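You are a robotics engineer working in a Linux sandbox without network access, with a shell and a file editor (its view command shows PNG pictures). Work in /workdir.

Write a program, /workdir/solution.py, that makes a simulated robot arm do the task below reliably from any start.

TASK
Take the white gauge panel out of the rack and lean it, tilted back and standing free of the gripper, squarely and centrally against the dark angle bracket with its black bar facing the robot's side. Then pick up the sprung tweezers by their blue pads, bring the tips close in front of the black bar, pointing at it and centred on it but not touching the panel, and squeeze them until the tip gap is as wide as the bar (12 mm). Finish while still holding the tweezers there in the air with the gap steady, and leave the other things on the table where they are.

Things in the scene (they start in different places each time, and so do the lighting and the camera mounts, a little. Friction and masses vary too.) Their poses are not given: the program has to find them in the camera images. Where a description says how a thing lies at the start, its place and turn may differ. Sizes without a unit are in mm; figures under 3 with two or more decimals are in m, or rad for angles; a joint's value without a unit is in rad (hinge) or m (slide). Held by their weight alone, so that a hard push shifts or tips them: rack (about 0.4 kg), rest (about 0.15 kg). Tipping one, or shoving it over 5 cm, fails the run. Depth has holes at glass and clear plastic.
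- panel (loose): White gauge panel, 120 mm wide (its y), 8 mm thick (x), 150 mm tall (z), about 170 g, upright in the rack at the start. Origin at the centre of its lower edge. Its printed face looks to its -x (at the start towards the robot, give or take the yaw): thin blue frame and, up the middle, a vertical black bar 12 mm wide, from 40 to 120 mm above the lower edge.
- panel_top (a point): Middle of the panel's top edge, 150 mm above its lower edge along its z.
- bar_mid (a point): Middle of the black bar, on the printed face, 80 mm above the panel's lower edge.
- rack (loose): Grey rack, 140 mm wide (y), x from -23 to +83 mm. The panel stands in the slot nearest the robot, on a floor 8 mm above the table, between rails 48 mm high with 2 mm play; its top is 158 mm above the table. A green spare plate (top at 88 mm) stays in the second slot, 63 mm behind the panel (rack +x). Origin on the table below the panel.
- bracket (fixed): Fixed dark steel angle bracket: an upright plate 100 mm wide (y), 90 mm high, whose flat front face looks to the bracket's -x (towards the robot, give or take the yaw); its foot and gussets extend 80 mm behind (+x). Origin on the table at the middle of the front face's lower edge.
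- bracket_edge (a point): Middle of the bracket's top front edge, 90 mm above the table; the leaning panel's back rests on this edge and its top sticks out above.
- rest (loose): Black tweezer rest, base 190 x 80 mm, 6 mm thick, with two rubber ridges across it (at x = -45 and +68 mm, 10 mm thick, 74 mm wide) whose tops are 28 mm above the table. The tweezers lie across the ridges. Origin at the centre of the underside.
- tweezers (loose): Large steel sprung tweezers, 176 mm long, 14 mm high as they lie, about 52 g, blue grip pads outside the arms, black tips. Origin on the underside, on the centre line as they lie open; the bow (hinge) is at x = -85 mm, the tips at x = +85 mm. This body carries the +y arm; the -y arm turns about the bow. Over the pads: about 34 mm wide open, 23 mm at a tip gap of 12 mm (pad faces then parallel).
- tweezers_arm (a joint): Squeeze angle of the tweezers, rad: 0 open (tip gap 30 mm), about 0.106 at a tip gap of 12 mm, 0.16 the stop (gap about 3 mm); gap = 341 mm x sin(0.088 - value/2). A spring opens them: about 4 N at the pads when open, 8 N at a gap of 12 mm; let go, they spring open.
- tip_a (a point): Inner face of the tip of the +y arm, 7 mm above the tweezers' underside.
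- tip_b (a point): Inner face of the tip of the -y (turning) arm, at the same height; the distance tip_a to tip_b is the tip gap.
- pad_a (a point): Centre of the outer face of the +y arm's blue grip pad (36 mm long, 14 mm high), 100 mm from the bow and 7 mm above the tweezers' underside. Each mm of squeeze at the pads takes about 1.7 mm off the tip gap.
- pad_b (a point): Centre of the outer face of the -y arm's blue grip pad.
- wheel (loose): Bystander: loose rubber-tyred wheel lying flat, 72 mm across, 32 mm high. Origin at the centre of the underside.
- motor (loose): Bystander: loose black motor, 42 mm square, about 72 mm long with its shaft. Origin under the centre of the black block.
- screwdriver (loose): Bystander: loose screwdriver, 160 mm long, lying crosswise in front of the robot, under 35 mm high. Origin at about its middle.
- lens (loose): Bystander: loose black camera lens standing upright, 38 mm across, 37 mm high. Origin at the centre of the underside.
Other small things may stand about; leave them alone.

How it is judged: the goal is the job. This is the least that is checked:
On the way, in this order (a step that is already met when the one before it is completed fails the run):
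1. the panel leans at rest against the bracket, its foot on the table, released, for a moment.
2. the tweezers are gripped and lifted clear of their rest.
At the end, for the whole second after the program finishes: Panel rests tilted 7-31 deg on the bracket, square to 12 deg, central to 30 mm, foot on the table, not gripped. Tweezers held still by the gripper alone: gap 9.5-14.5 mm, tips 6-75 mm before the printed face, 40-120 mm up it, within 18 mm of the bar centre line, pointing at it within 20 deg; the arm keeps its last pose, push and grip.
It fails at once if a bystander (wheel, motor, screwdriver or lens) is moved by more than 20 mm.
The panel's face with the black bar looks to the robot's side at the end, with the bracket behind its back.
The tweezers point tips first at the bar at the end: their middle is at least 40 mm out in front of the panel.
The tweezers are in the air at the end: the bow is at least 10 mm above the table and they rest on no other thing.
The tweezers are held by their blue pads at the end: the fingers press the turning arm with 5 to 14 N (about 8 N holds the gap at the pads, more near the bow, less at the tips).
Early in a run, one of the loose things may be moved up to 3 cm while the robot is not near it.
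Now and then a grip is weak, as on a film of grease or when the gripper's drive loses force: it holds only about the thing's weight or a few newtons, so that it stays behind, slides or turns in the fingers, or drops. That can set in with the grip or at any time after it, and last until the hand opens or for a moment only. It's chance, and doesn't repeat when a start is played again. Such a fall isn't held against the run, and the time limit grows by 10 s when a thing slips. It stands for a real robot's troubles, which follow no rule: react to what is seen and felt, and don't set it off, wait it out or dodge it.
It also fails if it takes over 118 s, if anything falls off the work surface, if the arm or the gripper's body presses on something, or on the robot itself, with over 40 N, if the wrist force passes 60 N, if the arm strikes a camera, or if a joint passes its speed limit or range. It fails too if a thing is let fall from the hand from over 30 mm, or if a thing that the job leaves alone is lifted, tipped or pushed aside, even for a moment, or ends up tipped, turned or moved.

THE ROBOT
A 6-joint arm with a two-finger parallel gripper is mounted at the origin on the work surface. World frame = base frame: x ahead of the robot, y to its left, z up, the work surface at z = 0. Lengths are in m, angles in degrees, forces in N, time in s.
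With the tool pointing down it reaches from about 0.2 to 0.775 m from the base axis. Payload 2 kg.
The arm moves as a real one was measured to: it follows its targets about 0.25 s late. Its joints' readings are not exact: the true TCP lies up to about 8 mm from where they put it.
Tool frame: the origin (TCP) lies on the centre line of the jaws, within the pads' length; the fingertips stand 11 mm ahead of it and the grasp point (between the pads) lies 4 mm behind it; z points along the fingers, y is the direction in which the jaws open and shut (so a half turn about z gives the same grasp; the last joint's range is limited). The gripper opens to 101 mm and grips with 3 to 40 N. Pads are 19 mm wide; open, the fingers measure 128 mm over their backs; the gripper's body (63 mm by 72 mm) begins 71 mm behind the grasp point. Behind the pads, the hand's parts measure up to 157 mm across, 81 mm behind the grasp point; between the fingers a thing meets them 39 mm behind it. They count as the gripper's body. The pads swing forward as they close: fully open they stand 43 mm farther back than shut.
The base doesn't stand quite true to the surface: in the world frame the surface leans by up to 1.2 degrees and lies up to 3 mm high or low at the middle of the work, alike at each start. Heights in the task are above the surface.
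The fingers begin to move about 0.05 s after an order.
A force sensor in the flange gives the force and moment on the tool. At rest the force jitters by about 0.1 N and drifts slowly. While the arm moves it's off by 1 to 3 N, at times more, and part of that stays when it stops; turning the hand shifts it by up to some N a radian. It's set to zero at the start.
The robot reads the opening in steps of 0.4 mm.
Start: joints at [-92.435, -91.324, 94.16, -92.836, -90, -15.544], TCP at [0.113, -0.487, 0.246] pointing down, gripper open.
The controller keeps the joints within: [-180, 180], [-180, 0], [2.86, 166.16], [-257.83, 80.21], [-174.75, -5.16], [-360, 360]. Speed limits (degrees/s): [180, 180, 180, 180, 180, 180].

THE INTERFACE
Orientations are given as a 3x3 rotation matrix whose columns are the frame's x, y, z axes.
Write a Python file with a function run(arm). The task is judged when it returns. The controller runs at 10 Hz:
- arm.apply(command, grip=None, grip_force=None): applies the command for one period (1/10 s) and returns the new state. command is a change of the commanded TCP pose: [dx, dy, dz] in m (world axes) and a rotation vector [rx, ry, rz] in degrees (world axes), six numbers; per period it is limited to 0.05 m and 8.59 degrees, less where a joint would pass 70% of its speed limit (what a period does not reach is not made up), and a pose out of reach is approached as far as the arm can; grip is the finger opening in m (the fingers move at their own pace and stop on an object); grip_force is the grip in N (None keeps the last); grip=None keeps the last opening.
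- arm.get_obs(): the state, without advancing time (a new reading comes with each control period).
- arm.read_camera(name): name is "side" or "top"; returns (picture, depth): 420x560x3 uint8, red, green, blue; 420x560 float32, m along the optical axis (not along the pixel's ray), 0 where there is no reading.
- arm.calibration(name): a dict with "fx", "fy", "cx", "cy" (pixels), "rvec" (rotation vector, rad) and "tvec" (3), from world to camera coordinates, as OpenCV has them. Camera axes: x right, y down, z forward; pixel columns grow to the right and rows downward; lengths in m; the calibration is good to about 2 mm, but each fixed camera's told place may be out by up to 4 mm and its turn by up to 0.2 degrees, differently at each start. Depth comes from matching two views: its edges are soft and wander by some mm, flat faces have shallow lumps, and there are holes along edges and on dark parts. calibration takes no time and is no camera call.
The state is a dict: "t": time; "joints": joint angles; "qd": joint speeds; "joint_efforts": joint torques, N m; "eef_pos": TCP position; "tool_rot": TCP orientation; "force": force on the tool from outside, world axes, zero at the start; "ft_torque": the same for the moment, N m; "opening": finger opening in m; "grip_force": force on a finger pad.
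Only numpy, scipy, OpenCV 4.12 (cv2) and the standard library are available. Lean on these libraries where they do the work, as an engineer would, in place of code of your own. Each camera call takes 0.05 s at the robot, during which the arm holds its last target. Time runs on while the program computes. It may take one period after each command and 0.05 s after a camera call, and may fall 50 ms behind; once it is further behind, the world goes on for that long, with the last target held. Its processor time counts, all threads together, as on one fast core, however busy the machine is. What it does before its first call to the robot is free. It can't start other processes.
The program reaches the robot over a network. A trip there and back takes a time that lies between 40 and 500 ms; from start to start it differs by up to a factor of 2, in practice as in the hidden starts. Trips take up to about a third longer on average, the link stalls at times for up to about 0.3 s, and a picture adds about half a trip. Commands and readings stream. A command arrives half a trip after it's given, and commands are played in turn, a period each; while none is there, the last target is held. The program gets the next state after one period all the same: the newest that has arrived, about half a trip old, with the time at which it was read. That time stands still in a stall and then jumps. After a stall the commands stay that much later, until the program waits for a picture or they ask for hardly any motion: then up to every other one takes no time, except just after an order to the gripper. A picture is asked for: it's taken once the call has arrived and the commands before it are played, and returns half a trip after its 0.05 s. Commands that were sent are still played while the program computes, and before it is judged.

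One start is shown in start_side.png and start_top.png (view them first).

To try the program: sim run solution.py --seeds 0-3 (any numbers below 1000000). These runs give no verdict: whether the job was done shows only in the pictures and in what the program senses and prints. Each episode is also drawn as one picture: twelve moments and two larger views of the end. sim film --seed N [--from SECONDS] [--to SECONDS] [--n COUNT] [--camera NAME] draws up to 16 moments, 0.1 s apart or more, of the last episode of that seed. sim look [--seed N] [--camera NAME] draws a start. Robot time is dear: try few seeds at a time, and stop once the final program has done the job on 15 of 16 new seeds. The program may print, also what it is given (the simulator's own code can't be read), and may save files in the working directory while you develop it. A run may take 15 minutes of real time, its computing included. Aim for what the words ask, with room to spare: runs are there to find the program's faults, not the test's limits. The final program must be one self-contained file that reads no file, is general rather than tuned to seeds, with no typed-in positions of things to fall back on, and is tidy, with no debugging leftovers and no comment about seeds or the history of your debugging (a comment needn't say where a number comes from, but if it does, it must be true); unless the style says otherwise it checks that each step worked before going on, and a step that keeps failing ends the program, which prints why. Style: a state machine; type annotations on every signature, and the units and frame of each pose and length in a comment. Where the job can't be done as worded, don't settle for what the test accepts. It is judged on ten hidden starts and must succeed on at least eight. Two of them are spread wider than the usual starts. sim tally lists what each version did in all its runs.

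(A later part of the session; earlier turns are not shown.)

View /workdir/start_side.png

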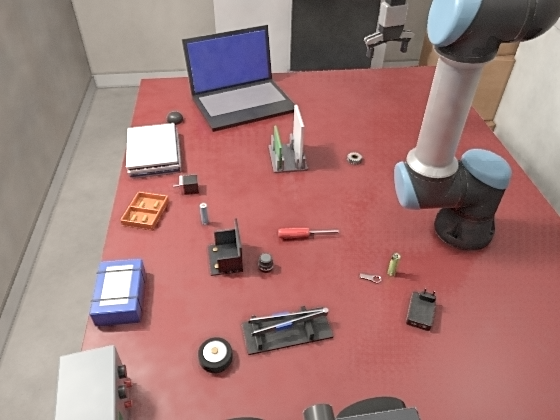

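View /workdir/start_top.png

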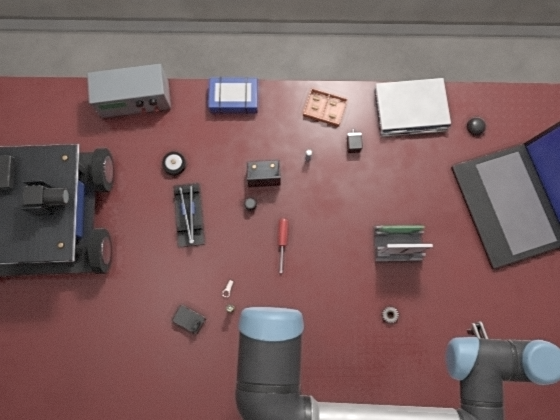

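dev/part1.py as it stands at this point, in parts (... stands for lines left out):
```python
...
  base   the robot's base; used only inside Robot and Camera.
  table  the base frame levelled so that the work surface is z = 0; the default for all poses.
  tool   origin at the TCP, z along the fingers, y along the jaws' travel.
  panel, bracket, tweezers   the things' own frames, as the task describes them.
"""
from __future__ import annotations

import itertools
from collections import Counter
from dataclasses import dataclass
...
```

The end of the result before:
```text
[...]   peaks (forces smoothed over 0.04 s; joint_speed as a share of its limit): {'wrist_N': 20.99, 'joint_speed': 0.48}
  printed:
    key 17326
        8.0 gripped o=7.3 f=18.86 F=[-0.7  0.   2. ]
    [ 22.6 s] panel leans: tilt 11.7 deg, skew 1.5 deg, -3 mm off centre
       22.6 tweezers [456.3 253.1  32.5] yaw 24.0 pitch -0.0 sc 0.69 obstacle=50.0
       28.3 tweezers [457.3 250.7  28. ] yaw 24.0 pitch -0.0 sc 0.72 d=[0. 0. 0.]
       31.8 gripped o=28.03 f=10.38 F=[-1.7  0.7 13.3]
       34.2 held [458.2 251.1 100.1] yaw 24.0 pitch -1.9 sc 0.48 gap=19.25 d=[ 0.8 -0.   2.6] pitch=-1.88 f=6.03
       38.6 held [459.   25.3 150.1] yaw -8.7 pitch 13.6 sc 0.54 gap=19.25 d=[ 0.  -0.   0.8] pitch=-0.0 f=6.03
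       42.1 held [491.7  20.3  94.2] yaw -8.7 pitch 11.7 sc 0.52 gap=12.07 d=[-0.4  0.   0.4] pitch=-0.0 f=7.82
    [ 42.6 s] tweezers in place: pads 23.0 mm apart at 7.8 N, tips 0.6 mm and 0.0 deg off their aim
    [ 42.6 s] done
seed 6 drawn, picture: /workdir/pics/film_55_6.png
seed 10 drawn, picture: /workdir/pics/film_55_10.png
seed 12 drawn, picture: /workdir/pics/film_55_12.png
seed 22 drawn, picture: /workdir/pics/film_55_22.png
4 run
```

```bash
cd /workdir; python3 - <<'E'
def rep(a,b):
    global s
    assert a in s,a
    s=s.replace(a,b)
s=open('dev/part2.py').read()
rep("        robot.move(placed(INSPECT_HEIGHT, tilt), CARRY","        far = np.linalg.norm(self.bracket.p) > TILTED_REACH\n        robot.move(placed(INSPECT_HEIGHT, tilt / 2 if far else tilt), CARRY")
rep("EDGE_GAP =","TILTED_REACH = 0.725  # beyond this distance from the base (m) the hand tilts fully only near the table\nEDGE_GAP =")
rep("""        self.home = self.bracket = self.panel = self.tweezers = pose()  # table frame; set as they are seen
""","""        self.home = pose()  # the tool's pose at the start (table frame)
        self.bracket = self.panel = self.tweezers = pose()  # table frame; each is set when it is seen
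""")
rep("""        for plate in [plate for view in views for plate, _ in upright_plates(view, 0.115, PANEL_HEIGHT, PANEL_WIDTH)]:
""","""        for plate, _ in itertools.chain(*(upright_plates(view, 0.115, PANEL_HEIGHT, PANEL_WIDTH) for view in views)):
""")
rep('''        """Carries the tweezers over everything to a pose above and before the bar."""''','''        """Carries the tweezers over everything to a pose above and before the bar, and looks again."""''')
rep("""            self.hand_seen = True
        return view""","""            self.hand_seen = True
        if not self.hand_seen:
            raise StepFailed("the hand isn't to be seen where the joints put it")
        return view""")
rep("""        robot.work_jaws(WIDE_OPEN, PANEL_GRIP)
        robot.move(levelled""","""        robot.work_jaws(WIDE_OPEN, PANEL_GRIP)  # opening wide draws the fingertips back past the top edge
        robot.move(levelled""")
open('dev/part2.py','w').write(s)
s=open('dev/part1.py').read()
rep("""  panel, bracket, tweezers   the things' own frames, as the task describes them.
""","""  panel, bracket, tweezers   the things' own frames, as the task describes them.

Things are found roughly in the depth images, then placed exactly by fitting their outlines to the
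colour images. The side camera also sees the hand, which takes out the errors of arm and camera.
""")
open('dev/part1.py','w').write(s)
E
cat dev/part1.py dev/part2.py > dev/sol.py; grep -v '^ *DBG(' dev/sol.py > solution.py; python3 -c "import solution"; awk 'length>120{print FILENAME": "FNR}' solution.py; wc -l solution.py; sed -n '/the job$/,$p' solution.py
```

```bash
cd /workdir; sed -n '1,/the job$/p' solution.py
```

```text
solution.py: 851
1022 solution.py
# ---------------------------------------------------------------- the job

# Heights above the table (m).
TRAVEL_HEIGHT = 0.215  # TCP, with the hand empty
TWEEZERS_CARRY_HEIGHT = 0.185  # TCP, with the tweezers clearing the leaning panel
CARRY_HEIGHT = 0.135  # the panel's foot, clearing rack and bracket even if it slides in the fingers
INSPECT_HEIGHT = 0.065  # the panel's foot, over its place

# Mean speeds (m/s).
FAST, CARRY, SLOW, CREEP = 0.28, 0.18, 0.07, 0.007

PANEL_GRIP_DEPTH = 0.036  # fingertips below the panel's top edge (m)
PANEL_GRIP, PANEL_LIGHT_GRIP, TWEEZERS_GRIP = 20.0, 8.0, 14.0  # N
LEAN, LEAST_LEAN = 16 * DEG, 10 * DEG
TILTED_REACH = 0.725  # beyond this distance from the base (m) the hand tilts fully only near the table
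EDGE_GAP = 0.003  # between the held panel's back and the bracket's edge (m)
WIDE_OPEN, PANEL_OPENING, TWEEZERS_OPENING = 0.100, 0.045, 0.056  # jaw openings (m)
CARRY_PADS = 0.027  # jaw opening that carries the tweezers (m)
PAD_GIVE = 0.0004  # by how much the tweezers' spring holds the jaws wider than ordered (m)
STAND_OFF, TIP_DISTANCE = 0.055, 0.022  # tips before the printed face, at first and at the end (m)
ASIDE = (0.38, -0.40)  # TCP x, y (m, table frame) from which the arm hides nothing ahead of it or to its left
MAX_FAILURES = 4


class State(Enum):
    SURVEY = auto()
    FIND_PANEL = auto()
    GRIP_PANEL = auto()
    LIFT_PANEL = auto()
    LEAN_PANEL = auto()
    CHECK_LEAN = auto()
    FIND_TWEEZERS = auto()
    FIND_TWEEZERS_AGAIN = auto()
    GRIP_TWEEZERS = auto()
    LIFT_TWEEZERS = auto()
    CARRY_TWEEZERS = auto()
    AIM_AND_SQUEEZE = auto()
    PUT_TWEEZERS_BACK = auto()
    DONE = auto()


def levelled(tool: Pose, height: float) -> Pose:
    """The tool pose pointing straight down at a height (m) above the same place (table frame)."""
    return pose(*tool.p[:2], height, yaw=tool.yaw, roll=np.pi)


class Job:
    """The state machine. Each state's method returns the next state or raises StepFailed."""

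    def __init__(self, arm: Any) -> None:
        self.robot = Robot(arm)
        self.side, self.top = Camera(arm, "side"), Camera(arm, "top")
        self.home = pose()  # the tool's pose at the start (table frame)
        self.bracket = self.panel = self.tweezers = pose()  # table frame; each is set when it is seen
        self.pick = pose()  # the tool's pose when it last closed on a thing (table frame)
        self.base_at_pick = self.base_at_bracket = pose()  # Robot.base as measured at those places
        self.held = pose()  # the held thing's pose (tool frame)
        self.grip_x = PAD_X  # where the fingers take the tweezers (m, tweezers frame)
        self.on_rest = True  # whether the tweezers were found on their rest
        self.room = 0.0  # clear table in front of the bracket (m)
        self.panel_stands = False  # whether it was last seen leaning on the bracket
        self.hand_seen = False  # whether the arm's error has been measured at least once
        self.pictures_stale = False  # whether anything has moved since the survey
        self.obstacle = 0.0  # height of what stands under the tweezers' last pose (m)
        # Each state's method, and the state that follows if it fails.
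        self.states: dict[State, tuple[Callable[[], State], State]] = {
            State.SURVEY: (self.survey, State.SURVEY),
            State.FIND_PANEL: (self.find_panel, State.FIND_PANEL),
            State.GRIP_PANEL: (self.grip_panel, State.FIND_PANEL),
            State.LIFT_PANEL: (self.lift_panel, State.GRIP_PANEL),
            State.LEAN_PANEL: (self.lean_panel, State.LEAN_PANEL),
            State.CHECK_LEAN: (self.check_lean, State.GRIP_PANEL),
            State.FIND_TWEEZERS: (self.find_tweezers, State.FIND_TWEEZERS_AGAIN),
            State.FIND_TWEEZERS_AGAIN: (self.find_tweezers_again, State.FIND_TWEEZERS_AGAIN),
            State.GRIP_TWEEZERS: (self.grip_tweezers, State.FIND_TWEEZERS_AGAIN),
            State.LIFT_TWEEZERS: (self.lift_tweezers, State.PUT_TWEEZERS_BACK),
            State.CARRY_TWEEZERS: (self.carry_tweezers, State.PUT_TWEEZERS_BACK),
            State.AIM_AND_SQUEEZE: (self.aim_and_squeeze, State.PUT_TWEEZERS_BACK),
            State.PUT_TWEEZERS_BACK: (self.put_tweezers_back, State.PUT_TWEEZERS_BACK),
        }

    def run(self) -> None:
        state, failures = State.SURVEY, Counter()
        while state is not State.DONE:
            action, on_failure = self.states[state]
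            try:
                state = action()
            except StepFailed as reason:
                failures[state] += 1
                self.say(f"{state.name} failed: {reason}")
                if failures[state] >= MAX_FAILURES:
                    self.say(f"giving up, as {state.name} keeps failing")
                    return
                state = reason.resume or on_failure
        self.say("done")

    # ------------------------------------------------------------ helpers

    def say(self, text: str) -> None:
        print(f"[{self.robot.state['t']:5.1f} s] {text}")

    def look_at_hand(self, with_fingers: bool) -> View:
        """Takes a side picture and corrects the arm's pose to where the hand is seen in it."""
        view = self.side.look()
        self.robot.step()
        told = self.robot.tool
        span = 0.006 if self.hand_seen else 0.018
        seen, score = find_hand(view, told, self.robot.opening, with_fingers, span)
        if score > 0.3 and np.linalg.norm(seen.p - told.p) < 1.25 * span:
            self.robot.base = self.robot.base.shifted(seen.p - told.p)
            self.hand_seen = True
        if not self.hand_seen:
            raise StepFailed("the hand isn't to be seen where the joints put it")
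        return view

    def grasp_on(self, thing: Pose, grasp: Pose) -> Pose:
        """A tool pose given in a thing's frame, or its half turn if that is nearer (table frame)."""
        choices = (thing @ grasp, thing @ grasp @ pose(yaw=np.pi))
        return min(choices, key=lambda choice: np.linalg.norm(turn_between(self.robot.target, choice)))

    def tool_for(self, thing: Pose) -> Pose:
        """The tool pose that puts the held thing at a pose (both in the table frame)."""
        return thing @ self.held.inverse()

    def at_bracket(self, panel: Pose) -> bool:
        """Whether a panel pose (table frame) is at the bracket's face rather than in the rack."""
        return bool(np.linalg.norm((panel.p - self.bracket.p)[:2]) < 0.075)

    def rise(self) -> None:
        """Brings the hand up to travel height, pointing down."""
        target = self.robot.target
        if target.p[2] < TRAVEL_HEIGHT - 0.01:
            self.robot.glide(levelled(target, TRAVEL_HEIGHT), CARRY)

    def stand_back(self, place: Sequence[float]) -> None:
        """Takes the hand, at travel height, to a place (x, y in m, table frame) out of the cameras' way."""
        self.rise()
        self.robot.move(pose(*place, TRAVEL_HEIGHT, yaw=self.robot.target.yaw, roll=np.pi), FAST)

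    # ------------------------------------------------------------ the panel

    def survey(self) -> State:
        """Levels cameras and robot to the table, finds the bracket, and matches the cameras on it."""
        self.side, self.top = Camera(self.robot.arm, "side"), Camera(self.robot.arm, "top")
        self.robot.base = levelling((self.side.level() + self.top.level()) / 2)
        self.home = self.robot.target
        side, top = self.side.last_view(), self.top.last_view()
        guesses = [plate for view in (top, side)
                   for plate, (red, green, _) in upright_plates(view, 0.06, BRACKET_HEIGHT, 0.1) if green < red + 8]
        if not guesses:
            raise StepFailed("no bracket to be seen")
        from_top, top_score = max((fit_bracket(top, guess) for guess in guesses), key=lambda entry: entry[1])
        from_side, side_score = fit_bracket(side, from_top)
        if min(top_score, side_score) < 0.2:
            raise StepFailed("the bracket's outline doesn't fit")
        self.top.mount = self.top.mount.shifted(from_side.p - from_top.p)
        self.bracket = pose(*from_side.p, yaw=(from_side.yaw + from_top.yaw) / 2)
        self.room = free_depth([side, self.top.last_view()], self.bracket)
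        return State.FIND_PANEL

    def find_panel(self) -> State:
        """Finds the panel wherever it stands, in the rack or against something."""
        if self.pictures_stale:
            self.robot.set_jaws(WIDE_OPEN, PANEL_GRIP)
            self.robot.wait(0.5)
            self.stand_back(ASIDE)
            self.stand_back(self.home.p[:2])
            self.side.look()
            self.top.look()
        self.pictures_stale = True
        views = self.side.last_view(), self.top.last_view()
        fits = []
        for plate, _ in itertools.chain(*(upright_plates(view, 0.115, PANEL_HEIGHT, PANEL_WIDTH) for view in views)):
            in_front = self.at_bracket(plate)
            top_edge = plate.shifted(UP * (PANEL_HEIGHT * np.cos(LEAN) if in_front else PANEL_HEIGHT + RACK_FLOOR))
            guess = top_edge @ pose(pitch=LEAN * in_front) @ pose(z=-PANEL_HEIGHT)
            for span in (0.024, 0.006):
                cues = [cue for view in views for cue in panel_cues(view, guess, in_rack=not in_front)]
                guess, score = fit(cues, guess, (0, 0, PANEL_HEIGHT), x=span / 2, y=span, yaw=6 * DEG,
                                   pitch=9 * DEG * in_front)
            fits.append((guess, score))
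        self.panel, score = max(fits, key=lambda entry: entry[1], default=(self.panel, 0.0))
        if score < 0.3:
            raise StepFailed("no standing panel to be seen; lying flat, it is wider than the jaws open")
        return State.CHECK_LEAN if self.at_bracket(self.panel) else State.GRIP_PANEL

    def grip_panel(self) -> State:
        """Grips the middle of the panel's top edge, after a last look from just above it."""
        robot = self.robot
        grasp = pose(z=PANEL_HEIGHT - PANEL_GRIP_DEPTH + fingertip(PANEL_THICKNESS), yaw=np.pi / 2, roll=np.pi)
        robot.set_jaws(PANEL_OPENING, PANEL_GRIP)
        self.rise()
        robot.move(levelled(self.grasp_on(self.panel, grasp), TRAVEL_HEIGHT), FAST)
        view = self.look_at_hand(with_fingers=True)
        cues = panel_cues(view, self.panel, in_rack=not self.at_bracket(self.panel))
        stayed = fit(cues, self.panel, x=0.006, y=0.006, yaw=3 * DEG)
        moved = fit(cues, self.panel, x=0.036, y=0.036, yaw=12 * DEG)
        self.panel, score = moved if moved[1] > 1.05 * stayed[1] else stayed
        if score < 0.25:
            raise StepFailed("the panel isn't where it was")
        goal = self.grasp_on(self.panel, grasp)
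        robot.glide(goal @ pose(z=-PANEL_GRIP_DEPTH - 0.015), CARRY)
        robot.move(goal, SLOW)
        robot.work_jaws(0.0, PANEL_GRIP)
        if abs(robot.opening - PANEL_THICKNESS) > 0.004:
            raise StepFailed(f"the jaws shut to {robot.opening * 1000:.1f} mm, not on the panel")
        self.pick = robot.target
        self.held = goal.inverse() @ self.panel
        return State.LIFT_PANEL

    def check_panel_held(self) -> None:
        if abs(self.robot.opening - PANEL_THICKNESS) > 0.004:
            raise StepFailed("the panel is no longer between the fingers", State.FIND_PANEL)

    def measure_held_panel(self, view: View, play: float) -> Pose:
        """The held panel's pose as seen (table frame), with some play (m) along the jaws' travel."""
        expected = self.robot.tool @ self.held
        cues, top = panel_cues(view, expected, in_hand=True), (0.0, 0.0, PANEL_HEIGHT)
        stayed = fit(cues, expected, top, x=play, z=0.003, pitch=1 * DEG)
        slid = fit(cues, expected @ pose(z=-0.021), top, x=play, z=0.015, pitch=1 * DEG)
        seen, score = slid if slid[1] > 1.1 * stayed[1] else stayed
        return seen if score > 0.35 else expected

    def lift_panel(self) -> State:
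        """Lifts the panel a little, while the rails still guide it, and sees that it came along."""
        robot = self.robot
        robot.move(self.pick @ pose(z=-0.025), SLOW)
        side, top = self.side.look(), self.top.look()
        robot.step()
        if not self.at_bracket(self.panel):
            self.room = min(self.room, free_depth([side, top], self.bracket))
        slid = float((robot.tool @ self.held).p[2] - self.measure_held_panel(side, play=0.003).p[2])
        self.check_panel_held()
        felt = robot.grip_force
        if slid > 0.010 or felt < PANEL_GRIP / 2:
            robot.set_jaws(0.0, PANEL_LIGHT_GRIP)
            robot.move(self.pick @ pose(z=-min(max(slid, 0.0), 0.025)), SLOW)
            robot.work_jaws(PANEL_OPENING, PANEL_GRIP)
            raise StepFailed(f"the grip is weak: {felt:.1f} N, and the panel slid {slid * 1000:.0f} mm")
        return State.LEAN_PANEL

    def lean_panel(self) -> State:
        """Carries the panel to the bracket, sets its foot down and lets it go against the edge."""
        robot = self.robot
        foot = float(np.clip(self.room - PANEL_THICKNESS - 0.004,  # its back edge before the bracket (m)
                             BRACKET_HEIGHT * np.tan(LEAST_LEAN), BRACKET_HEIGHT * np.tan(LEAN)))
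        tilt = np.arctan((foot - EDGE_GAP) / BRACKET_HEIGHT)

        def placed(height: float, pitch: float) -> Pose:
            """The tool pose (table frame) for the panel's foot at a height (m) over its place."""
            return self.tool_for(self.bracket @ pose(-foot, 0, height, pitch=pitch) @ pose(-PANEL_THICKNESS / 2))

        carried = robot.target @ self.held
        height = INSPECT_HEIGHT if self.at_bracket(carried) else CARRY_HEIGHT
        robot.glide(robot.target.shifted(UP * (height - carried.p[2])), CARRY, self.check_panel_held)
        if not self.at_bracket(carried):
            robot.glide(placed(height, 0.0), CARRY, self.check_panel_held)
        far = np.linalg.norm(self.bracket.p) > TILTED_REACH
        robot.move(placed(INSPECT_HEIGHT, tilt / 2 if far else tilt), CARRY, self.check_panel_held)
        seen = self.measure_held_panel(self.look_at_hand(with_fingers=False), play=0.009)
        self.held = robot.tool.inverse() @ seen
        self.base_at_bracket = robot.base
        self.check_panel_held()

        # The table is rigid and the arm slow to stop, so the grip is eased: the panel gives way in it.
        above = placed(0.0, tilt) @ pose(z=-0.008)
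        robot.move(above, SLOW, self.check_panel_held)
        robot.set_jaws(0.0, PANEL_LIGHT_GRIP)
        robot.wait(0.3)
        calm = robot.force
        for depth in np.arange(0.0, 0.020, CREEP * robot.PERIOD):
            robot.step(above @ pose(z=depth))
            if (robot.force - calm) @ UP > 2.5:
                break
        self.panel = self.bracket @ pose(-foot, pitch=np.arctan(foot / BRACKET_HEIGHT)) @ pose(-PANEL_THICKNESS / 2)
        robot.work_jaws(WIDE_OPEN, PANEL_GRIP)  # opening wide draws the fingertips back past the top edge
        robot.move(levelled(robot.target, TRAVEL_HEIGHT), CARRY)
        return State.CHECK_LEAN

    def check_lean(self) -> State:
        """Sees that the panel stands tilted, square and central against the bracket."""
        view = self.side.look()
        for span in (0.036, 0.003):
            self.panel, score = fit(panel_cues(view, self.panel), self.panel, (0.0, 0.0, BRACKET_HEIGHT),
                                    x=0.006, y=span, yaw=6 * DEG, pitch=6 * DEG)
        if score < 0.3:
            raise StepFailed("the panel isn't standing at the bracket", State.FIND_PANEL)
        lean = self.bracket.inverse() @ self.panel
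        summary = f"tilt {lean.pitch / DEG:.1f} deg, skew {lean.yaw / DEG:.1f} deg, {lean.p[1] * 1000:.0f} mm off centre"
        if not (7.5 * DEG < lean.pitch < 27 * DEG and abs(lean.yaw) < 8 * DEG and abs(lean.p[1]) < 0.02):
            raise StepFailed(f"the panel leans badly: {summary}")
        self.say(f"panel leans: {summary}")
        self.panel_stands, self.obstacle = True, tallest_ahead(view, self.bracket)
        return State.FIND_TWEEZERS

    # ------------------------------------------------------------ the tweezers

    def locate_tweezers(self, heights: Sequence[float]) -> None:
        """Finds the tweezers at about one of some heights (m), and a place on the pads for the fingers."""
        views = [self.side.look(), self.top.look()]
        found, score = find_tweezers(views, heights)
        if score < 0.3:
            raise StepFailed("no tweezers to be seen")
        self.on_rest, self.grip_x = abs(found.p[2] - REST_TOP) < 0.009, PAD_X
        if self.on_rest:
            lying = pose(*found.p[:2], REST_TOP, yaw=found.yaw)
            (from_side, side_score), (from_top, top_score) = (
                fit(tweezers_cues(view, GAP_OPEN), lying, x=0.009, y=0.009, yaw=3 * DEG) for view in views)
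            self.tweezers = from_side if side_score > min(top_score, 0.45) else from_top
            if min(side_score, top_score) > 0.45:
                self.top.mount = self.top.mount.shifted(from_side.p - from_top.p)
            return
        cues = [cue for view in views for cue in tweezers_cues(view, GAP_OPEN)]
        self.tweezers, _ = fit(cues, found, x=0.006, y=0.006, z=0.009, yaw=3 * DEG, pitch=15 * DEG)
        free = [shift for shift in (0.0, -0.009, 0.009) if beside_pads(views, self.tweezers, shift) < 5]
        if not free:
            raise StepFailed("the tweezers lie too close to another thing for the fingers to reach the pads")
        self.grip_x += free[0]

    def find_tweezers(self) -> State:
        """Finds the tweezers on their rest."""
        self.locate_tweezers([REST_TOP])
        return State.GRIP_TWEEZERS

    def find_tweezers_again(self) -> State:
        """Finds the tweezers wherever they lie now, which takes a free view for both cameras."""
        self.stand_back(ASIDE)
        self.locate_tweezers([0.0, 0.012, REST_TOP])
        return State.GRIP_TWEEZERS

    def grip_tweezers(self) -> State:
        """Grips the blue pads from above, squeezing only part of the way."""
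        robot = self.robot
        # The fingertips' z (m, tweezers frame): past the underside on the rest, else clear of the table.
        tips = -0.007 if self.on_rest else max(0.003, 0.004 - self.tweezers.apply((PAD_X, 0.0, 0.0))[2])
        grasp = pose(self.grip_x, 0.0, tips + fingertip(CARRY_PADS), roll=np.pi)
        opening = TWEEZERS_OPENING if self.on_rest else TWEEZERS_OPENING - 0.008
        robot.set_jaws(opening, TWEEZERS_GRIP)
        goal = self.grasp_on(self.tweezers, grasp)
        robot.glide(levelled(goal, TRAVEL_HEIGHT), FAST)
        robot.move(goal.shifted(UP * 0.11), CARRY)
        view = self.look_at_hand(with_fingers=True)
        cues = tweezers_cues(view, GAP_OPEN)
        seen, score = fit(cues, self.tweezers, x=0.036, y=0.036, yaw=9 * DEG)
        if score > 0.45:
            self.tweezers = seen
        goal = self.grasp_on(self.tweezers, grasp)
        robot.glide(goal.shifted(UP * 0.035), CARRY)
        robot.move(goal, SLOW / 2)
        robot.work_jaws(CARRY_PADS, TWEEZERS_GRIP)
        self.pick, self.base_at_pick = robot.target, robot.base
        self.held = goal.inverse() @ self.tweezers
        if robot.grip_force < 3.0 or robot.opening > CARRY_PADS + 0.003:
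            felt = f"{robot.grip_force:.1f} N at {robot.opening * 1000:.1f} mm"
            robot.work_jaws(opening, TWEEZERS_GRIP)
            raise StepFailed(f"the fingers feel {felt}, not the squeezed pads")
        return State.LIFT_TWEEZERS

    def check_tweezers_held(self) -> None:
        if self.robot.grip_force < 1.0 or self.robot.opening > CARRY_PADS + 0.004:
            raise StepFailed(f"the grip gave way: {self.robot.grip_force:.1f} N at {self.robot.opening * 1000:.1f} mm")

    def aimed(self, distance: float) -> Pose:
        """The tweezers' pose (table frame) square to the bar, with the tips a distance (m) before it."""
        def at(up_the_bar: float, before: float) -> Pose:
            return self.panel @ pose(-PANEL_THICKNESS / 2 - before - TIP_X, 0.0, up_the_bar - TWEEZERS_HEIGHT / 2)

        lowest = self.tool_for(at(BAR_MID, TIP_DISTANCE)).p[2] - fingertip(PADS_AT_GOAL) - 0.003
        return at(BAR_MID + float(np.clip(self.obstacle + 0.012 - lowest, 0.0, 0.025)), distance)

    def measure_held_tweezers(self) -> View:
        """Takes a side picture, sees that the pads are still held, and updates how the tweezers sit."""
        robot = self.robot
        view = self.side.look()
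        robot.step()
        self.check_tweezers_held()
        gap = GAP_GOAL + GAP_PER_PADS * (robot.opening - PADS_AT_GOAL)
        as_gripped = robot.tool @ self.pick.inverse() @ self.tweezers
        pad = (PAD_X, 0.0, TWEEZERS_HEIGHT / 2)
        seen, score = fit(held_tweezers_cues(view, as_gripped, gap), as_gripped, pad, x=0.015, z=0.012, pitch=30 * DEG)
        slip = as_gripped.inverse() @ seen
        slid = np.abs(slip.apply(pad) - pad)
        if score < 0.36:
            raise StepFailed("the tweezers aren't to be seen in the hand")
        if abs(slip.pitch) > 12 * DEG or slid[0] > 0.012 or slid[2] > 0.011:
            raise StepFailed(f"the tweezers turned {slip.pitch / DEG:.0f} deg and slid {slid.max() * 1000:.0f} mm")
        self.held = robot.tool.inverse() @ seen
        return view

    def lift_tweezers(self) -> State:
        """Lifts the tweezers clear and sees that they came along level."""
        self.robot.move(self.pick.shifted(UP * 0.07), CARRY, self.check_tweezers_held)
        self.measure_held_tweezers()
        return State.CARRY_TWEEZERS

    def carry_tweezers(self) -> State:
        """Carries the tweezers over everything to a pose above and before the bar, and looks again."""
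        robot, watch = self.robot, self.check_tweezers_held
        robot.glide(levelled(robot.target, TWEEZERS_CARRY_HEIGHT), CARRY, watch)
        robot.base = self.base_at_bracket
        goal = self.tool_for(self.aimed(STAND_OFF)).shifted(UP * 0.05)
        robot.glide(levelled(goal, TWEEZERS_CARRY_HEIGHT), CARRY, watch)
        robot.move(goal, CARRY, watch)
        view = self.measure_held_tweezers()
        self.panel_stands = fit(panel_cues(view, self.panel), self.panel, x=0.003, y=0.003)[1] > 0.25
        if not self.panel_stands:
            raise StepFailed("the panel no longer stands where it did")
        return State.AIM_AND_SQUEEZE

    def aim_and_squeeze(self) -> State:
        """Brings the tips up to the bar, squeezes to the bar's width, and sees that all holds still."""
        robot = self.robot
        order = PADS_AT_GOAL - PAD_GIVE
        for _ in range(4):
            robot.move(self.tool_for(self.aimed(TIP_DISTANCE)), SLOW, self.check_tweezers_held)
            robot.work_jaws(order, TWEEZERS_GRIP)
            self.measure_held_tweezers()
            feel = []
            for _ in range(5):
                robot.step()
                feel.append((robot.opening, robot.grip_force))
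            openings, forces = np.transpose(feel)
            error = self.aimed(TIP_DISTANCE).inverse() @ robot.tool @ self.held
            tip = (TIP_X, 0.0, TWEEZERS_HEIGHT / 2)
            miss = np.linalg.norm(error.apply(tip) - tip)
            summary = (f"pads {openings[-1] * 1000:.1f} mm apart at {forces.mean():.1f} N, "
                       f"tips {miss * 1000:.1f} mm and {abs(error.pitch) / DEG:.1f} deg off their aim")
            squeezed = np.abs(openings - PADS_AT_GOAL).max() < 0.0006 and 5.5 < forces.mean() < 13.0
            if squeezed and miss < 0.006 and abs(error.pitch) < 5 * DEG:
                self.say(f"tweezers in place: {summary}")
                return State.DONE
            order -= float(np.clip(openings[-1] - PADS_AT_GOAL, -0.001, 0.001))
        raise StepFailed(f"the tweezers won't hold still: {summary}")

    def check_tweezers_there(self) -> None:
        if self.robot.grip_force < 0.3 and self.robot.opening < CARRY_PADS + 0.002:
            raise StepFailed("the tweezers are no longer between the fingers", State.FIND_TWEEZERS_AGAIN)

    def put_tweezers_back(self) -> State:
        """Lays the tweezers down where they were picked up, for a fresh grip."""
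        robot, watch = self.robot, self.check_tweezers_there
        robot.wait(0.3)
        robot.base = self.base_at_pick
        watch()
        if np.linalg.norm((robot.target.p - self.pick.p)[:2]) > 0.01:
            robot.glide(robot.target.shifted(-0.03 * self.bracket.r[:, 0]), SLOW, watch)
            robot.glide(levelled(robot.target, TWEEZERS_CARRY_HEIGHT), CARRY, watch)
            # Down along an arc about the bow's place, so that a drooping bow is laid flat, not jammed.
            arc = [self.pick.shifted(self.tweezers.r @ [np.cos(angle) - 1, 0.0, np.sin(angle)] * (PAD_X - BOW_X))
                   for angle in np.radians([75, 50, 25])]
            for waypoint in (levelled(arc[0], TWEEZERS_CARRY_HEIGHT), *arc):
                robot.glide(waypoint, CARRY, watch)
        robot.move(self.pick.shifted(UP * 0.02), SLOW, watch)
        robot.move(self.pick.shifted(UP * 0.003), SLOW / 2, watch)
        robot.work_jaws(TWEEZERS_OPENING, TWEEZERS_GRIP)
        return State.FIND_TWEEZERS_AGAIN if self.panel_stands else State.FIND_PANEL


def run(arm: Any) -> None:
    Job(arm).run()
```

```text
"""Lean the gauge panel on the bracket, then hold the tweezers at a 12 mm gap before its bar.

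Lengths are in m, angles in rad, forces in N and times in s unless a name says otherwise.
Frames:
  base   the robot's base; used only inside Robot and Camera.
  table  the base frame levelled so that the work surface is z = 0; the default for all poses.
  tool   origin at the TCP, z along the fingers, y along the jaws' travel.
  panel, bracket, tweezers   the things' own frames, as the task describes them.

Things are found roughly in the depth images, then placed exactly by fitting their outlines to the
colour images. The side camera also sees the hand, which takes out the errors of arm and camera.
"""
from __future__ import annotations

import itertools
from collections import Counter
from dataclasses import dataclass
from enum import Enum, auto
from functools import cached_property
from typing import Any, Callable, Sequence

import cv2
import numpy as np
from scipy.spatial.transform import Rotation

Array = np.ndarray
Box = tuple[Sequence[float], Sequence[float]]  # lowest and highest corner, m, in its owner's frame
DEG = np.pi / 180
UP = np.array([0.0, 0.0, 1.0])

# The things, in m, each in its own frame.
PANEL_THICKNESS, PANEL_WIDTH, PANEL_HEIGHT = 0.008, 0.120, 0.150
PANEL_BOX: Box = ((-0.004, -0.060, 0.0), (0.004, 0.060, PANEL_HEIGHT))
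BAR_MID = 0.080
RACK_FLOOR, RACK_RAILS = 0.008, 0.048
BRACKET_HEIGHT = 0.090
BRACKET_BOXES: list[Box] = [((0.0, -0.05, 0.0), (0.006, 0.05, BRACKET_HEIGHT)),
                            ((0.0, -0.05, 0.0), (0.080, 0.05, 0.008)),
                            ((0.0, -0.05, 0.0), (0.060, -0.046, 0.050)),
                            ((0.0, 0.046, 0.0), (0.060, 0.05, 0.050))]  # plate, foot, gussets
REST_TOP = 0.028
TWEEZERS_HEIGHT, BOW_X, PAD_X, TIP_X = 0.014, -0.085, 0.015, 0.085
GAP_OPEN, GAP_GOAL = 0.030, 0.012
PADS_AT_GOAL = 0.023  # width over the blue pads at GAP_GOAL
GAP_PER_PADS = 1.7

# The hand, in m, in the tool frame.
HOUSING: Box = ((-0.017, -0.035, -0.163), (0.017, 0.035, -0.128))  # the light part of its body
FINGER_HALF_WIDTH, FINGER_THICKNESS, FINGER_LENGTH = 0.0095, 0.011, 0.026
FINGER_ROUNDING = 0.002  # by how much a fingertip's outline falls short of its end
FINGERTIP_BY_OPENING = ((0.0, 0.023, 0.034, 0.050, 0.070, 0.100),
                        (0.011, 0.009, 0.007, 0.003, -0.005, -0.032))

# Where things are looked for, in m, in the table frame.
WORK_X, WORK_Y = (0.20, 0.82), (-0.55, 0.52)


class StepFailed(Exception):
    """A step did not work; resume names the state to go on with, if not that step's usual one."""

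    def __init__(self, reason: str, resume: State | None = None) -> None:
        super().__init__(reason)
        self.resume = resume


# ---------------------------------------------------------------- geometry

@dataclass(frozen=True)
class Pose:
    """A frame within its parent: origin p (m) and rotation r, whose columns are its axes."""
    p: Array
    r: Array

    def __matmul__(self, other: Pose) -> Pose:
        return Pose(self.p + self.r @ other.p, self.r @ other.r)

    def inverse(self) -> Pose:
        return Pose(-self.r.T @ self.p, self.r.T)

    def apply(self, points: Array | Sequence[float]) -> Array:
        """Points (m) from this frame into the parent frame."""
        return np.asarray(points) @ self.r.T + self.p

    def shifted(self, by: Array) -> Pose:
        """This pose moved by a vector (m) of the parent frame."""
        return Pose(self.p + by, self.r)

    @property
    def yaw(self) -> float:
        return float(np.arctan2(self.r[1, 0], self.r[0, 0]))

    @property
    def pitch(self) -> float:
        """How far the x axis points below level, which is how far an upright thing leans back."""
        return float(-np.arcsin(self.r[2, 0]))


def pose(x: float = 0.0, y: float = 0.0, z: float = 0.0,
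         yaw: float = 0.0, pitch: float = 0.0, roll: float = 0.0) -> Pose:
    """A pose from its origin (m) and its turns (rad) about z, the new y and the new x."""
    return Pose(np.array([x, y, z], float), Rotation.from_euler("ZYX", [yaw, pitch, roll]).as_matrix())


def turn_between(a: Pose, b: Pose) -> Array:
    """Rotation vector (rad, parent axes) that turns a into b."""
    return Rotation.from_matrix(b.r @ a.r.T).as_rotvec()


def in_work_area(points: Array) -> Array:
    """Which points (m, table frame) lie over the work area."""
    x, y = points[..., 0], points[..., 1]
    return (WORK_X[0] < x) & (x < WORK_X[1]) & (WORK_Y[0] < y) & (y < WORK_Y[1])


def fit_surface(points: Array) -> Array:
    """Slopes and intercept (m) of the plane z = a x + b y + c of the table in points (m, base frame)."""
    points = points[in_work_area(points) & (np.abs(points[..., 2]) < 0.03)][::3].astype(float)
    design = np.c_[points[:, :2], np.ones(len(points))]
    on_plane = np.ones(len(points), bool)
    for band in (0.010, 0.006, 0.005, 0.005):
        plane = np.linalg.lstsq(design[on_plane], points[on_plane, 2], rcond=None)[0]
        on_plane = np.abs(design @ plane - points[:, 2]) < band
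    return plane


def levelling(plane: Array) -> Pose:
    """The base frame within the table frame, for a surface as fit_surface gives it."""
    turn = Rotation.align_vectors([UP], [[-plane[0], -plane[1], 1.0]])[0].as_matrix()
    middle = np.array([np.mean(WORK_X), np.mean(WORK_Y), 0.0])
    return Pose(middle - turn @ (middle + UP * (plane @ [*middle[:2], 1.0])), turn)


def fingertip(opening: float) -> float:
    """The fingertips' z (m, tool frame) at a jaw opening (m)."""
    return float(np.interp(opening, *FINGERTIP_BY_OPENING))


# ---------------------------------------------------------------- pictures

class View:
    """One picture with depth, and the pose of its camera (m, table frame)."""

    def __init__(self, matrix: Array, mount: Pose, colour: Array, depth: Array) -> None:
        self.matrix, self.mount = matrix, mount
        self.red, self.green, self.blue = cv2.split(cv2.GaussianBlur(colour.astype(np.float32), (0, 0), 0.6))
        self.depth = np.where(depth > 0, depth, np.nan).astype(np.float32)

    @cached_property
    def cloud(self) -> Array:
        """The point (m, table frame) of each pixel; NaN where there is no depth."""
        rows, cols = np.indices(self.depth.shape)
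        rays = np.dstack([cols, rows, np.ones_like(rows)]) @ np.linalg.inv(self.matrix).T
        return self.mount.apply(rays * self.depth[..., None])

    @property
    def height(self) -> Array:
        """Each pixel's height (m) above the table."""
        return self.cloud[..., 2].astype(np.float32)

    def sample(self, image: Array, points: Array) -> Array:
        """An image's values where an M x N array of points (m, table frame) is seen; NaN outside it."""
        to_camera = self.mount.inverse()
        projection = self.matrix @ np.c_[to_camera.r, to_camera.p]
        pixels = cv2.perspectiveTransform(np.ascontiguousarray(points, np.float32), projection)
        return cv2.remap(image, pixels, None, cv2.INTER_LINEAR, borderValue=np.nan)


@dataclass
class Cue:
    """Pairs of points (m, a thing's frame); the image is higher at the inner than at the outer ones."""
    view: View
    image: Array
    inner: Array
    outer: Array
    weight: float = 1.0
    either_way: bool = False  # any step counts, for a thing seen against whatever lies behind it


def agreement(cues: list[Cue], origins: Array, turns: Array) -> Array:
    """How well the cues are met, from -1 to 1, at each of many poses (m, table frame)."""
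    total = np.zeros(len(origins))
    for cue in cues:
        pairs = np.vstack([cue.inner, cue.outer]).astype(np.float32)
        points = pairs @ turns.transpose(0, 2, 1).astype(np.float32) + origins[:, None].astype(np.float32)
        inner, outer = np.hsplit(cue.view.sample(cue.image, points), 2)
        step = np.abs(inner - outer) if cue.either_way else inner - outer
        total += cue.weight * np.nansum(step / (np.abs(step) + 25.0), axis=1) / len(cue.inner)
    return total / sum(cue.weight for cue in cues)


def fit(cues: list[Cue], guess: Pose, pivot: Sequence[float] = (0.0, 0.0, 0.0),
        **spans: float) -> tuple[Pose, float]:
    """The pose (table frame) near a guess that best meets the cues, and its agreement.

    spans gives the search range to either side for any of x, y, z (m) and yaw, pitch, roll (rad),
    along and about the thing's own axes; it turns about pivot (m, its own frame).
    """
    names = ("x", "y", "z", "yaw", "pitch", "roll")
    span = np.array([spans.get(name, 0.0) for name in names])
    step = np.minimum([0.003] * 3 + [3 * DEG] * 3, span)
    centre = np.asarray(pivot)

    def best_of(changes: Array) -> tuple[Array, Pose, float]:
        changes = np.clip(changes, -span, span)
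        turns = guess.r @ Rotation.from_euler("ZYX", changes[:, 3:]).as_matrix()
        origins = guess.apply(changes[:, :3] + centre) - turns @ centre
        scores = agreement(cues, origins, turns)
        best = int(np.argmax(scores))
        return changes[best], Pose(origins[best], turns[best]), float(scores[best])

    def grid(counts: Array) -> Array:
        return np.array(list(itertools.product(*(range(-n, n + 1) for n in counts))))

    change, found, score = best_of(grid(np.round(span / np.maximum(step, 1e-9)).astype(int)) * step)
    around = grid((span > 0).astype(int)) * step
    for scale in (0.5, 0.5, 0.25, 0.25, 0.125):
        change, found, score = best_of(change + scale * around)
    return found, score


def hits_box(eye: Array, points: Array, box: Box) -> Array:
    """Which rays from the eye through the points meet a box (all in m, in the box's frame)."""
    crossings = (np.array(box)[:, None] - eye) / (points - eye + 1e-12)
    return crossings.min(axis=0).max(axis=1) < crossings.max(axis=0).min(axis=1)


def outline(view: View, at: Pose, boxes: list[Box], margin: float = 0.8) -> tuple[Array, Array]:
    """Points (m, the thing's frame) a margin (pixels) inside and outside the outline of boxes at a pose."""
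    eye = at.inverse().apply(view.mount.p)
    pixel = np.linalg.norm(eye) / view.matrix[0, 0]
    inner, outer = [], []
    for box in boxes:
        corners = np.array(box)
        for axis, side_a, side_b in itertools.product(range(3), (0, 1), (0, 1)):
            a, b = (axis + 1) % 3, (axis + 2) % 3
            count = int(np.clip((corners[1, axis] - corners[0, axis]) / 0.007, 2, 14))
            edge = np.zeros((count, 3))
            edge[:, axis] = np.linspace(*corners[:, axis], 2 * count + 1)[1::2]
            edge[:, a], edge[:, b] = corners[side_a, a], corners[side_b, b]
            across = np.cross(edge[0] - eye, np.eye(3)[axis])
            across *= pixel / np.linalg.norm(across) * np.sign(across @ (edge[0] - corners.mean(axis=0)))
            blocked = [hits_box(eye, edge + 0.1 * across, other) for other in boxes]
            edge = edge[~np.any(blocked, axis=0)]
            inner.append(edge - margin * across)
            outer.append(edge + margin * across)
    return np.vstack(inner), np.vstack(outer)


def upright_plates(view: View, lowest: float, top: float, width: float) -> list[tuple[Pose, Array]]:
    """Rough foot poses (table frame) and mean colours of plates of a given top height and width (m)."""
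    cloud = view.cloud
    count, labels = cv2.connectedComponents((in_work_area(cloud) & (cloud[..., 2] > lowest)).astype(np.uint8))
    plates = []
    for label in np.flatnonzero(np.bincount(labels.ravel(), minlength=count)[1:] > 20) + 1:
        mask = labels == label
        points = cloud[mask]
        variances, axes = np.linalg.eigh(np.cov(points[:, :2].T))
        thickness, length = np.sqrt(12 * variances)
        if abs(np.percentile(points[:, 2], 90) + 0.007 - top) < 0.018 and thickness < 0.03 \
                and 0.6 * width < length < 1.4 * width:
            colour = np.array([channel[mask].mean() for channel in (view.red, view.green, view.blue)])
            plates.append((pose(*points[:, :2].mean(axis=0), yaw=np.arctan(axes[1, 0] / axes[0, 0])), colour))
    return plates


def bracket_cues(view: View, at: Pose) -> list[Cue]:
    """The bracket's outline, darker and less red than the table."""
    inner, outer = outline(view, at, BRACKET_BOXES)
    return [Cue(view, -view.red, inner, outer), Cue(view, view.green - view.red, inner, outer, weight=0.5)]


def fit_bracket(view: View, guess: Pose) -> tuple[Pose, float]:
    """The bracket's pose (table frame) near a rough guess, and its agreement."""
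    guess, _ = fit(bracket_cues(view, guess), guess, x=0.018, y=0.024, yaw=9 * DEG)
    return fit(bracket_cues(view, guess), guess, x=0.006, y=0.006, yaw=6 * DEG)


def panel_cues(view: View, at: Pose, in_rack: bool = False, in_hand: bool = False) -> list[Cue]:
    """The panel's outline, the bright strip of its top, its lower end and, if in sight, its bar."""
    eye = at.inverse().apply(view.mount.p)
    nearer = np.sign(eye[1])

    def unhidden(inner: Array, outer: Array) -> tuple[Array, Array]:
        behind_rails = in_rack & (inner[:, 2] < RACK_RAILS - RACK_FLOOR)
        behind_hand = in_hand & (inner[:, 2] > 0.085) & (nearer * inner[:, 1] < 0.015)
        return inner[~behind_rails & ~behind_hand], outer[~behind_rails & ~behind_hand]

    rim = unhidden(*outline(view, at, [PANEL_BOX]))
    strip: Box = ((*PANEL_BOX[0][:2], PANEL_HEIGHT - 1e-4), PANEL_BOX[1])
    cues = [Cue(view, view.green, *rim, weight=0.4),
            Cue(view, view.green, *rim, weight=0.6, either_way=True),  # a glaring table outshines the panel
            Cue(view, view.green - view.red, *unhidden(*outline(view, at, [PANEL_BOX], 1.5)), weight=0.4),
            Cue(view, view.green, *unhidden(*outline(view, at, [strip])), weight=0.5)]
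    if not in_rack:
        end = np.array([[x, nearer * PANEL_WIDTH / 2, 0.0] for x in (-0.002, 0.002)])
        cues.append(Cue(view, view.green, end + 0.004 * UP, end - 0.004 * UP, weight=0.3, either_way=True))
    if -eye[0] > 0.12 * np.linalg.norm(eye):
        bar = np.array([[-PANEL_THICKNESS / 2, 0.0, z] for z in np.linspace(0.046, 0.095, 6)])
        beside = np.array([0.0, 0.02, 0.0])
        cues.append(Cue(view, view.green, np.vstack([bar - beside, bar + beside]), np.vstack([bar, bar]), 0.4))
    return cues


def held_tweezers_cues(view: View, at: Pose, gap: float) -> list[Cue]:
    """The outline of tweezers in the air at a tip gap (m): nearer and less red than what is behind."""
    stations = np.linspace(BOW_X - 0.006, TIP_X, 5)
    half_widths = 0.003 + gap / 2 * np.linspace(0.125, 0.875, 4)
    boxes = [((x0, -y, 0.0), (x1, y, TWEEZERS_HEIGHT)) for x0, x1, y in zip(stations, stations[1:], half_widths)]
    reach = view.mount.inverse().apply(at.p)[2]
    nearness = np.nan_to_num(np.clip(1 - (view.depth - reach - 0.02) / 0.04, 0, 1), nan=0.3)
    nearness = 80 * cv2.GaussianBlur(nearness.astype(np.float32), (0, 0), 1.0)
    cues = []
    for image, margin, weight, either_way in ((nearness, 2.0, 1.0, False), (view.green - view.red, 2.0, 0.4, False),
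                                              (view.red, 0.8, 0.6, True)):
        inner, outer = outline(view, at, boxes, margin)
        free = np.abs(inner[:, 0] - PAD_X) > 0.022
        ends = (inner[:, 0] < stations[0] + 0.007) | (inner[:, 0] > stations[-1] - 0.007)
        cues += [Cue(view, image, inner[part], outer[part], weight * share, either_way)
                 for part, share in ((free, 1.0), (ends, 0.4))]
    return cues


def tweezers_cues(view: View, gap: float, hidden: Array | None = None) -> list[Cue]:
    """The bright arms, bow and blue pads of tweezers at a tip gap (m), leaving out hidden pixels."""
    def on_arms(x: Sequence[float] | Array, outward: float, z: float = TWEEZERS_HEIGHT) -> Array:
        x = np.asarray(x)
        y = gap / 2 * (x - BOW_X) / (TIP_X - BOW_X) + outward
        return np.vstack([np.c_[x, side * y, np.full(len(x), z)] for side in (1, -1)])

    bright, blue = view.green, 2 * (view.blue - view.green)
    if hidden is not None:
        bright, blue = (np.where(hidden, np.float32(np.nan), image) for image in (bright, blue))
    along, apart = np.linspace(-0.075, 0.070, 12), np.linspace(0.040, 0.070, 3)
    round_bow = np.array([[-0.009, 0.0, 0.0], [-0.006, 0.007, 0.0], [-0.006, -0.007, 0.0]])
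    bow = np.tile([BOW_X, 0.0, TWEEZERS_HEIGHT], (3, 1))
    ends = np.array([-1.0, 1.0])
    return [Cue(view, bright, np.vstack([on_arms(along, 0.0015), on_arms(apart, 0.0015)]),
                np.vstack([on_arms(along, 0.0065), on_arms(apart, -0.0035)])),
            Cue(view, bright, bow, bow + round_bow, weight=0.25),
            Cue(view, blue, on_arms(PAD_X + 0.012 * ends, 0.006, 0.011),
                on_arms(PAD_X + 0.024 * ends, 0.006, 0.011), weight=0.5)]


def find_tweezers(views: list[View], heights: Sequence[float]) -> tuple[Pose, float]:
    """The pose (table frame) of the tweezers lying at about one of some heights (m), and its agreement."""
    cues, pads = [], []
    for view in views:
        cloud = view.cloud
        cues += tweezers_cues(view, GAP_OPEN, hidden=cloud[..., 2] > 0.07)
        blue = (view.blue - np.maximum(view.green, view.red) > 12) & in_work_area(cloud) & (cloud[..., 2] < 0.06)
        count, labels, stats, _ = cv2.connectedComponentsWithStats(blue.astype(np.uint8))
        pads += [np.median(cloud[labels == label], axis=0)
                 for label in range(1, count) if 8 < stats[label, cv2.CC_STAT_AREA] < 400]
    if not pads:
        raise StepFailed("no blue pads to be seen")
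    yaws = Rotation.from_euler("z", np.arange(0, 360, 4)[:, None], degrees=True).as_matrix()
    starts = list(itertools.product(np.linspace(-0.018, 0.018, 13), heights))
    turns = np.tile(yaws, (len(starts), 1, 1))
    offsets = np.vstack([UP * z - yaws @ [PAD_X, y, 0.0] for y, z in starts])
    guesses = []
    for pad in pads:
        origins = pad * [1, 1, 0] + offsets
        scores = agreement(cues, origins, turns)
        best = int(np.argmax(scores))
        guesses.append((scores[best], Pose(origins[best], turns[best])))
    guess = max(guesses, key=lambda entry: entry[0])[1]
    return fit(cues, guess, x=0.015, y=0.006, z=0.006, yaw=6 * DEG)


def find_hand(view: View, told: Pose, opening: float, with_fingers: bool, span: float) -> tuple[Pose, float]:
    """The tool's pose (table frame) as the camera sees it, within a span (m) of where it should be."""
    eye = told.inverse().apply(view.mount.p)
    low, high = np.array(HOUSING)
    inner, outer = outline(view, told, [HOUSING])
    on_rim = inner[:, 2] > high[2] - 0.003
    on_sides = ~on_rim & (inner[:, 2] > low[2] + 0.003)
    cues = [Cue(view, view.green, inner[on_rim], outer[on_rim]),
            Cue(view, view.green, inner[on_sides], outer[on_sides], either_way=True)]
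    if with_fingers:
        tip, near, far = fingertip(opening) - FINGER_ROUNDING, opening / 2, opening / 2 + FINGER_THICKNESS
        fingers = [((-FINGER_HALF_WIDTH, y0, tip - FINGER_LENGTH), (FINGER_HALF_WIDTH, y1, tip))
                   for y0, y1 in ((near, far), (-far, -near))]
        inner, outer = outline(view, told, fingers)
        shown = inner[:, 2] > tip - FINGER_LENGTH + 0.003
        cues.append(Cue(view, -view.red, inner[shown], outer[shown]))

    # The outline places the hand across the line of sight.
    sight = Pose(told.p, Rotation.align_vectors([told.p - view.mount.p], [UP])[0].as_matrix())
    tool_in_sight = sight.inverse() @ told
    for cue in cues:
        cue.inner, cue.outer = tool_in_sight.apply(cue.inner), tool_in_sight.apply(cue.outer)
    sight, score = fit(cues, sight, x=span, y=span)

    # The depth of the housing's broad face, if that is in sight, places it along the line.
    across, along = np.meshgrid(np.linspace(-0.024, 0.024, 9), np.linspace(low[2], high[2], 9))
    face = (sight @ tool_in_sight).apply(np.dstack([np.full_like(along, np.sign(eye[0]) * high[0]), across, along]))
    beyond = view.sample(view.depth, face) - view.mount.inverse().apply(face)[..., 2]
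    if abs(eye[0]) > abs(eye[1]) and np.isfinite(beyond).mean() > 0.5:
        ray = face.mean(axis=(0, 1)) - view.mount.p
        sight = sight.shifted(ray * np.nanmedian(beyond) / (ray @ view.mount.r[:, 2]))
        sight, score = fit(cues, sight, x=0.003, y=0.003)
    return sight @ tool_in_sight, score


def free_depth(views: list[View], bracket: Pose) -> float:
    """How far (m) the table is clear in front of the bracket's face, over the panel's width."""
    ahead, across = np.arange(0.012, 0.060, 0.001), np.arange(-0.064, 0.065, 0.001)
    spots = bracket.apply(np.dstack([*np.meshgrid(-ahead, across, indexing="ij"),
                                     np.zeros((len(ahead), len(across)))]))
    seen_bare = np.zeros(spots.shape[:2], bool)
    for view in views:
        redness = view.sample((view.red - view.green) / (view.red + view.green + 1), spots)
        raised = view.sample(view.height, spots) > 0.018
        seen_bare |= (redness > max(0.05, 0.6 * np.nanpercentile(redness, 70))) & ~raised
    taken = cv2.morphologyEx((~seen_bare).astype(np.uint8), cv2.MORPH_OPEN, np.ones((3, 3), np.uint8))
    return float(ahead[taken.any(axis=1)].min(initial=ahead[-1]))


def tallest_ahead(view: View, bracket: Pose) -> float:
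    """Height (m) of what stands where the hand and tweezers will be in front of the bracket."""
    x, y, z = bracket.inverse().apply(view.cloud.reshape(-1, 3)).T
    heights = z[(-0.28 < x) & (x < -0.06) & (np.abs(y) < 0.06) & (0.05 < z) & (z < 0.11)]
    return float(np.percentile(heights, 90)) + 0.008 if len(heights) > 20 else 0.05


def beside_pads(views: list[View], tweezers: Pose, shift: float) -> int:
    """How many seen points stand in the way of fingers put down a shift (m) from the pads' middle."""
    x, y, z = tweezers.inverse().apply(np.vstack([view.cloud.reshape(-1, 3) for view in views])).T
    under_fingers = (np.abs(x - PAD_X - shift) < FINGER_HALF_WIDTH + 0.002) & (np.abs(np.abs(y) - 0.031) < 0.008)
    return int(np.sum(under_fingers & (TWEEZERS_HEIGHT + 0.005 < z) & (z < 0.15)))


# ---------------------------------------------------------------- hardware

class Camera:
    """A fixed camera. Its mount is in the base frame until level() puts it into the table frame."""

    def __init__(self, arm: Any, name: str) -> None:
        self.arm, self.name = arm, name
        told = arm.calibration(name)
        self.matrix = np.array([[told["fx"], 0, told["cx"]], [0, told["fy"], told["cy"]], [0, 0, 1.0]])
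        self.mount = Pose(np.array(told["tvec"], float), Rotation.from_rotvec(told["rvec"]).as_matrix()).inverse()
        self.picture: tuple[Array, ...] = ()

    def look(self) -> View:
        self.picture = self.arm.read_camera(self.name)
        return self.last_view()

    def last_view(self) -> View:
        return View(self.matrix, self.mount, *self.picture)

    def level(self) -> Array:
        """Puts the table as this camera sees it at z = 0, and returns that plane (m, base frame)."""
        plane = fit_surface(self.look().cloud)
        self.mount = levelling(plane) @ self.mount
        return plane


class Robot:
    """Moves the TCP between poses of the table frame and works the gripper."""
    PERIOD = 0.1
    BUMP_FORCE = 18.0

    def __init__(self, arm: Any) -> None:
        self.arm = arm
        self.state = arm.get_obs()
        self.command = Pose(np.array(self.state["eef_pos"]), np.array(self.state["tool_rot"]))  # base frame
        self.base = pose()  # the base frame in the table frame, with the arm's local error taken out
        self.jaws: tuple[float | None, float | None] = (None, None)  # opening (m) and force (N) to be sent

    @property
    def target(self) -> Pose:
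        """The commanded tool pose (table frame)."""
        return self.base @ self.command

    @property
    def tool(self) -> Pose:
        """The tool pose as last read (table frame)."""
        return self.base @ Pose(np.array(self.state["eef_pos"]), np.array(self.state["tool_rot"]))

    @property
    def force(self) -> Array:
        """Outside force on the tool (N, table axes)."""
        return self.base.r @ self.state["force"]

    @property
    def opening(self) -> float:
        return float(self.state["opening"])

    @property
    def grip_force(self) -> float:
        return float(self.state["grip_force"])

    def step(self, goal: Pose | None = None) -> None:
        """Commands a tool pose (table frame), or holds the last, for one period."""
        command = self.command if goal is None else self.base.inverse() @ goal
        change = np.r_[command.p - self.command.p, turn_between(self.command, command) / DEG]
        self.state = self.arm.apply(change, *self.jaws)
        self.command, self.jaws = command, (None, None)

    def wait(self, duration: float) -> None:
        for _ in range(round(duration / self.PERIOD)):
            self.step()

    def set_jaws(self, opening: float, force: float) -> None:
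        """Sends an opening (m) and a grip force (N) with the next command."""
        self.jaws = (opening, force)

    def work_jaws(self, opening: float, force: float) -> None:
        """Orders an opening (m) at a force (N) and waits until the fingers have stopped."""
        self.set_jaws(opening, force)
        start, readings = self.opening, {}
        for count in range(25):
            self.step()
            readings[self.state["t"]] = self.opening
            last = list(readings.values())[-3:]
            begun = abs(self.opening - start) > 0.001 or count > 10
            if begun and len(last) == 3 and np.ptp(last) < 0.0005:
                return

    def guarded_step(self, goal: Pose | None, limit: float) -> None:
        """Like step, but backs off and fails if the force on the tool passes a limit (N)."""
        before = self.tool
        self.step(goal)
        if np.linalg.norm(self.force) > limit:
            self.step(before @ pose(z=-0.003))
            self.wait(1.0)
            raise StepFailed("the hand bumped into something")

    def glide(self, goal: Pose, speed: float, watch: Callable[[], None] | None = None) -> None:
        """Commands a straight move to a tool pose (table frame) at a mean speed (m/s)."""
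        start, limit = self.target, max(self.BUMP_FORCE, np.linalg.norm(self.force) + 6.0)
        shift, turn = goal.p - start.p, turn_between(start, goal)
        distance = np.linalg.norm(shift)
        duration = max(distance / speed, np.linalg.norm(turn) / (45 * DEG), 2.5 * np.sqrt(distance), 0.2)
        for phase in np.linspace(0, np.pi, int(np.ceil(duration / self.PERIOD)) + 1)[1:]:
            share = (1 - np.cos(phase)) / 2
            turned = Rotation.from_rotvec(share * turn).as_matrix() @ start.r
            self.guarded_step(Pose(start.p + share * shift, turned), limit)
            if watch:
                watch()

    def settle(self) -> bool:
        """Waits for the arm to arrive; False if it doesn't."""
        for _ in range(20):
            if np.linalg.norm(self.tool.p - self.target.p) < 0.0008 \
                    and np.linalg.norm(turn_between(self.tool, self.target)) < 0.4 * DEG:
                return True
            self.guarded_step(None, self.BUMP_FORCE)
        return False

    def move(self, goal: Pose, speed: float, watch: Callable[[], None] | None = None) -> None:
        """Moves to a tool pose (table frame) at a mean speed (m/s) and makes sure of arriving."""
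        for _ in range(2):
            self.glide(goal, speed, watch)
            if self.settle():
                return
            self.command = self.base.inverse() @ self.tool  # the controller dropped part of the motion
        if np.linalg.norm(self.tool.p - goal.p) > 0.005:
            raise StepFailed("the arm can't reach its goal")


# ---------------------------------------------------------------- the job
```

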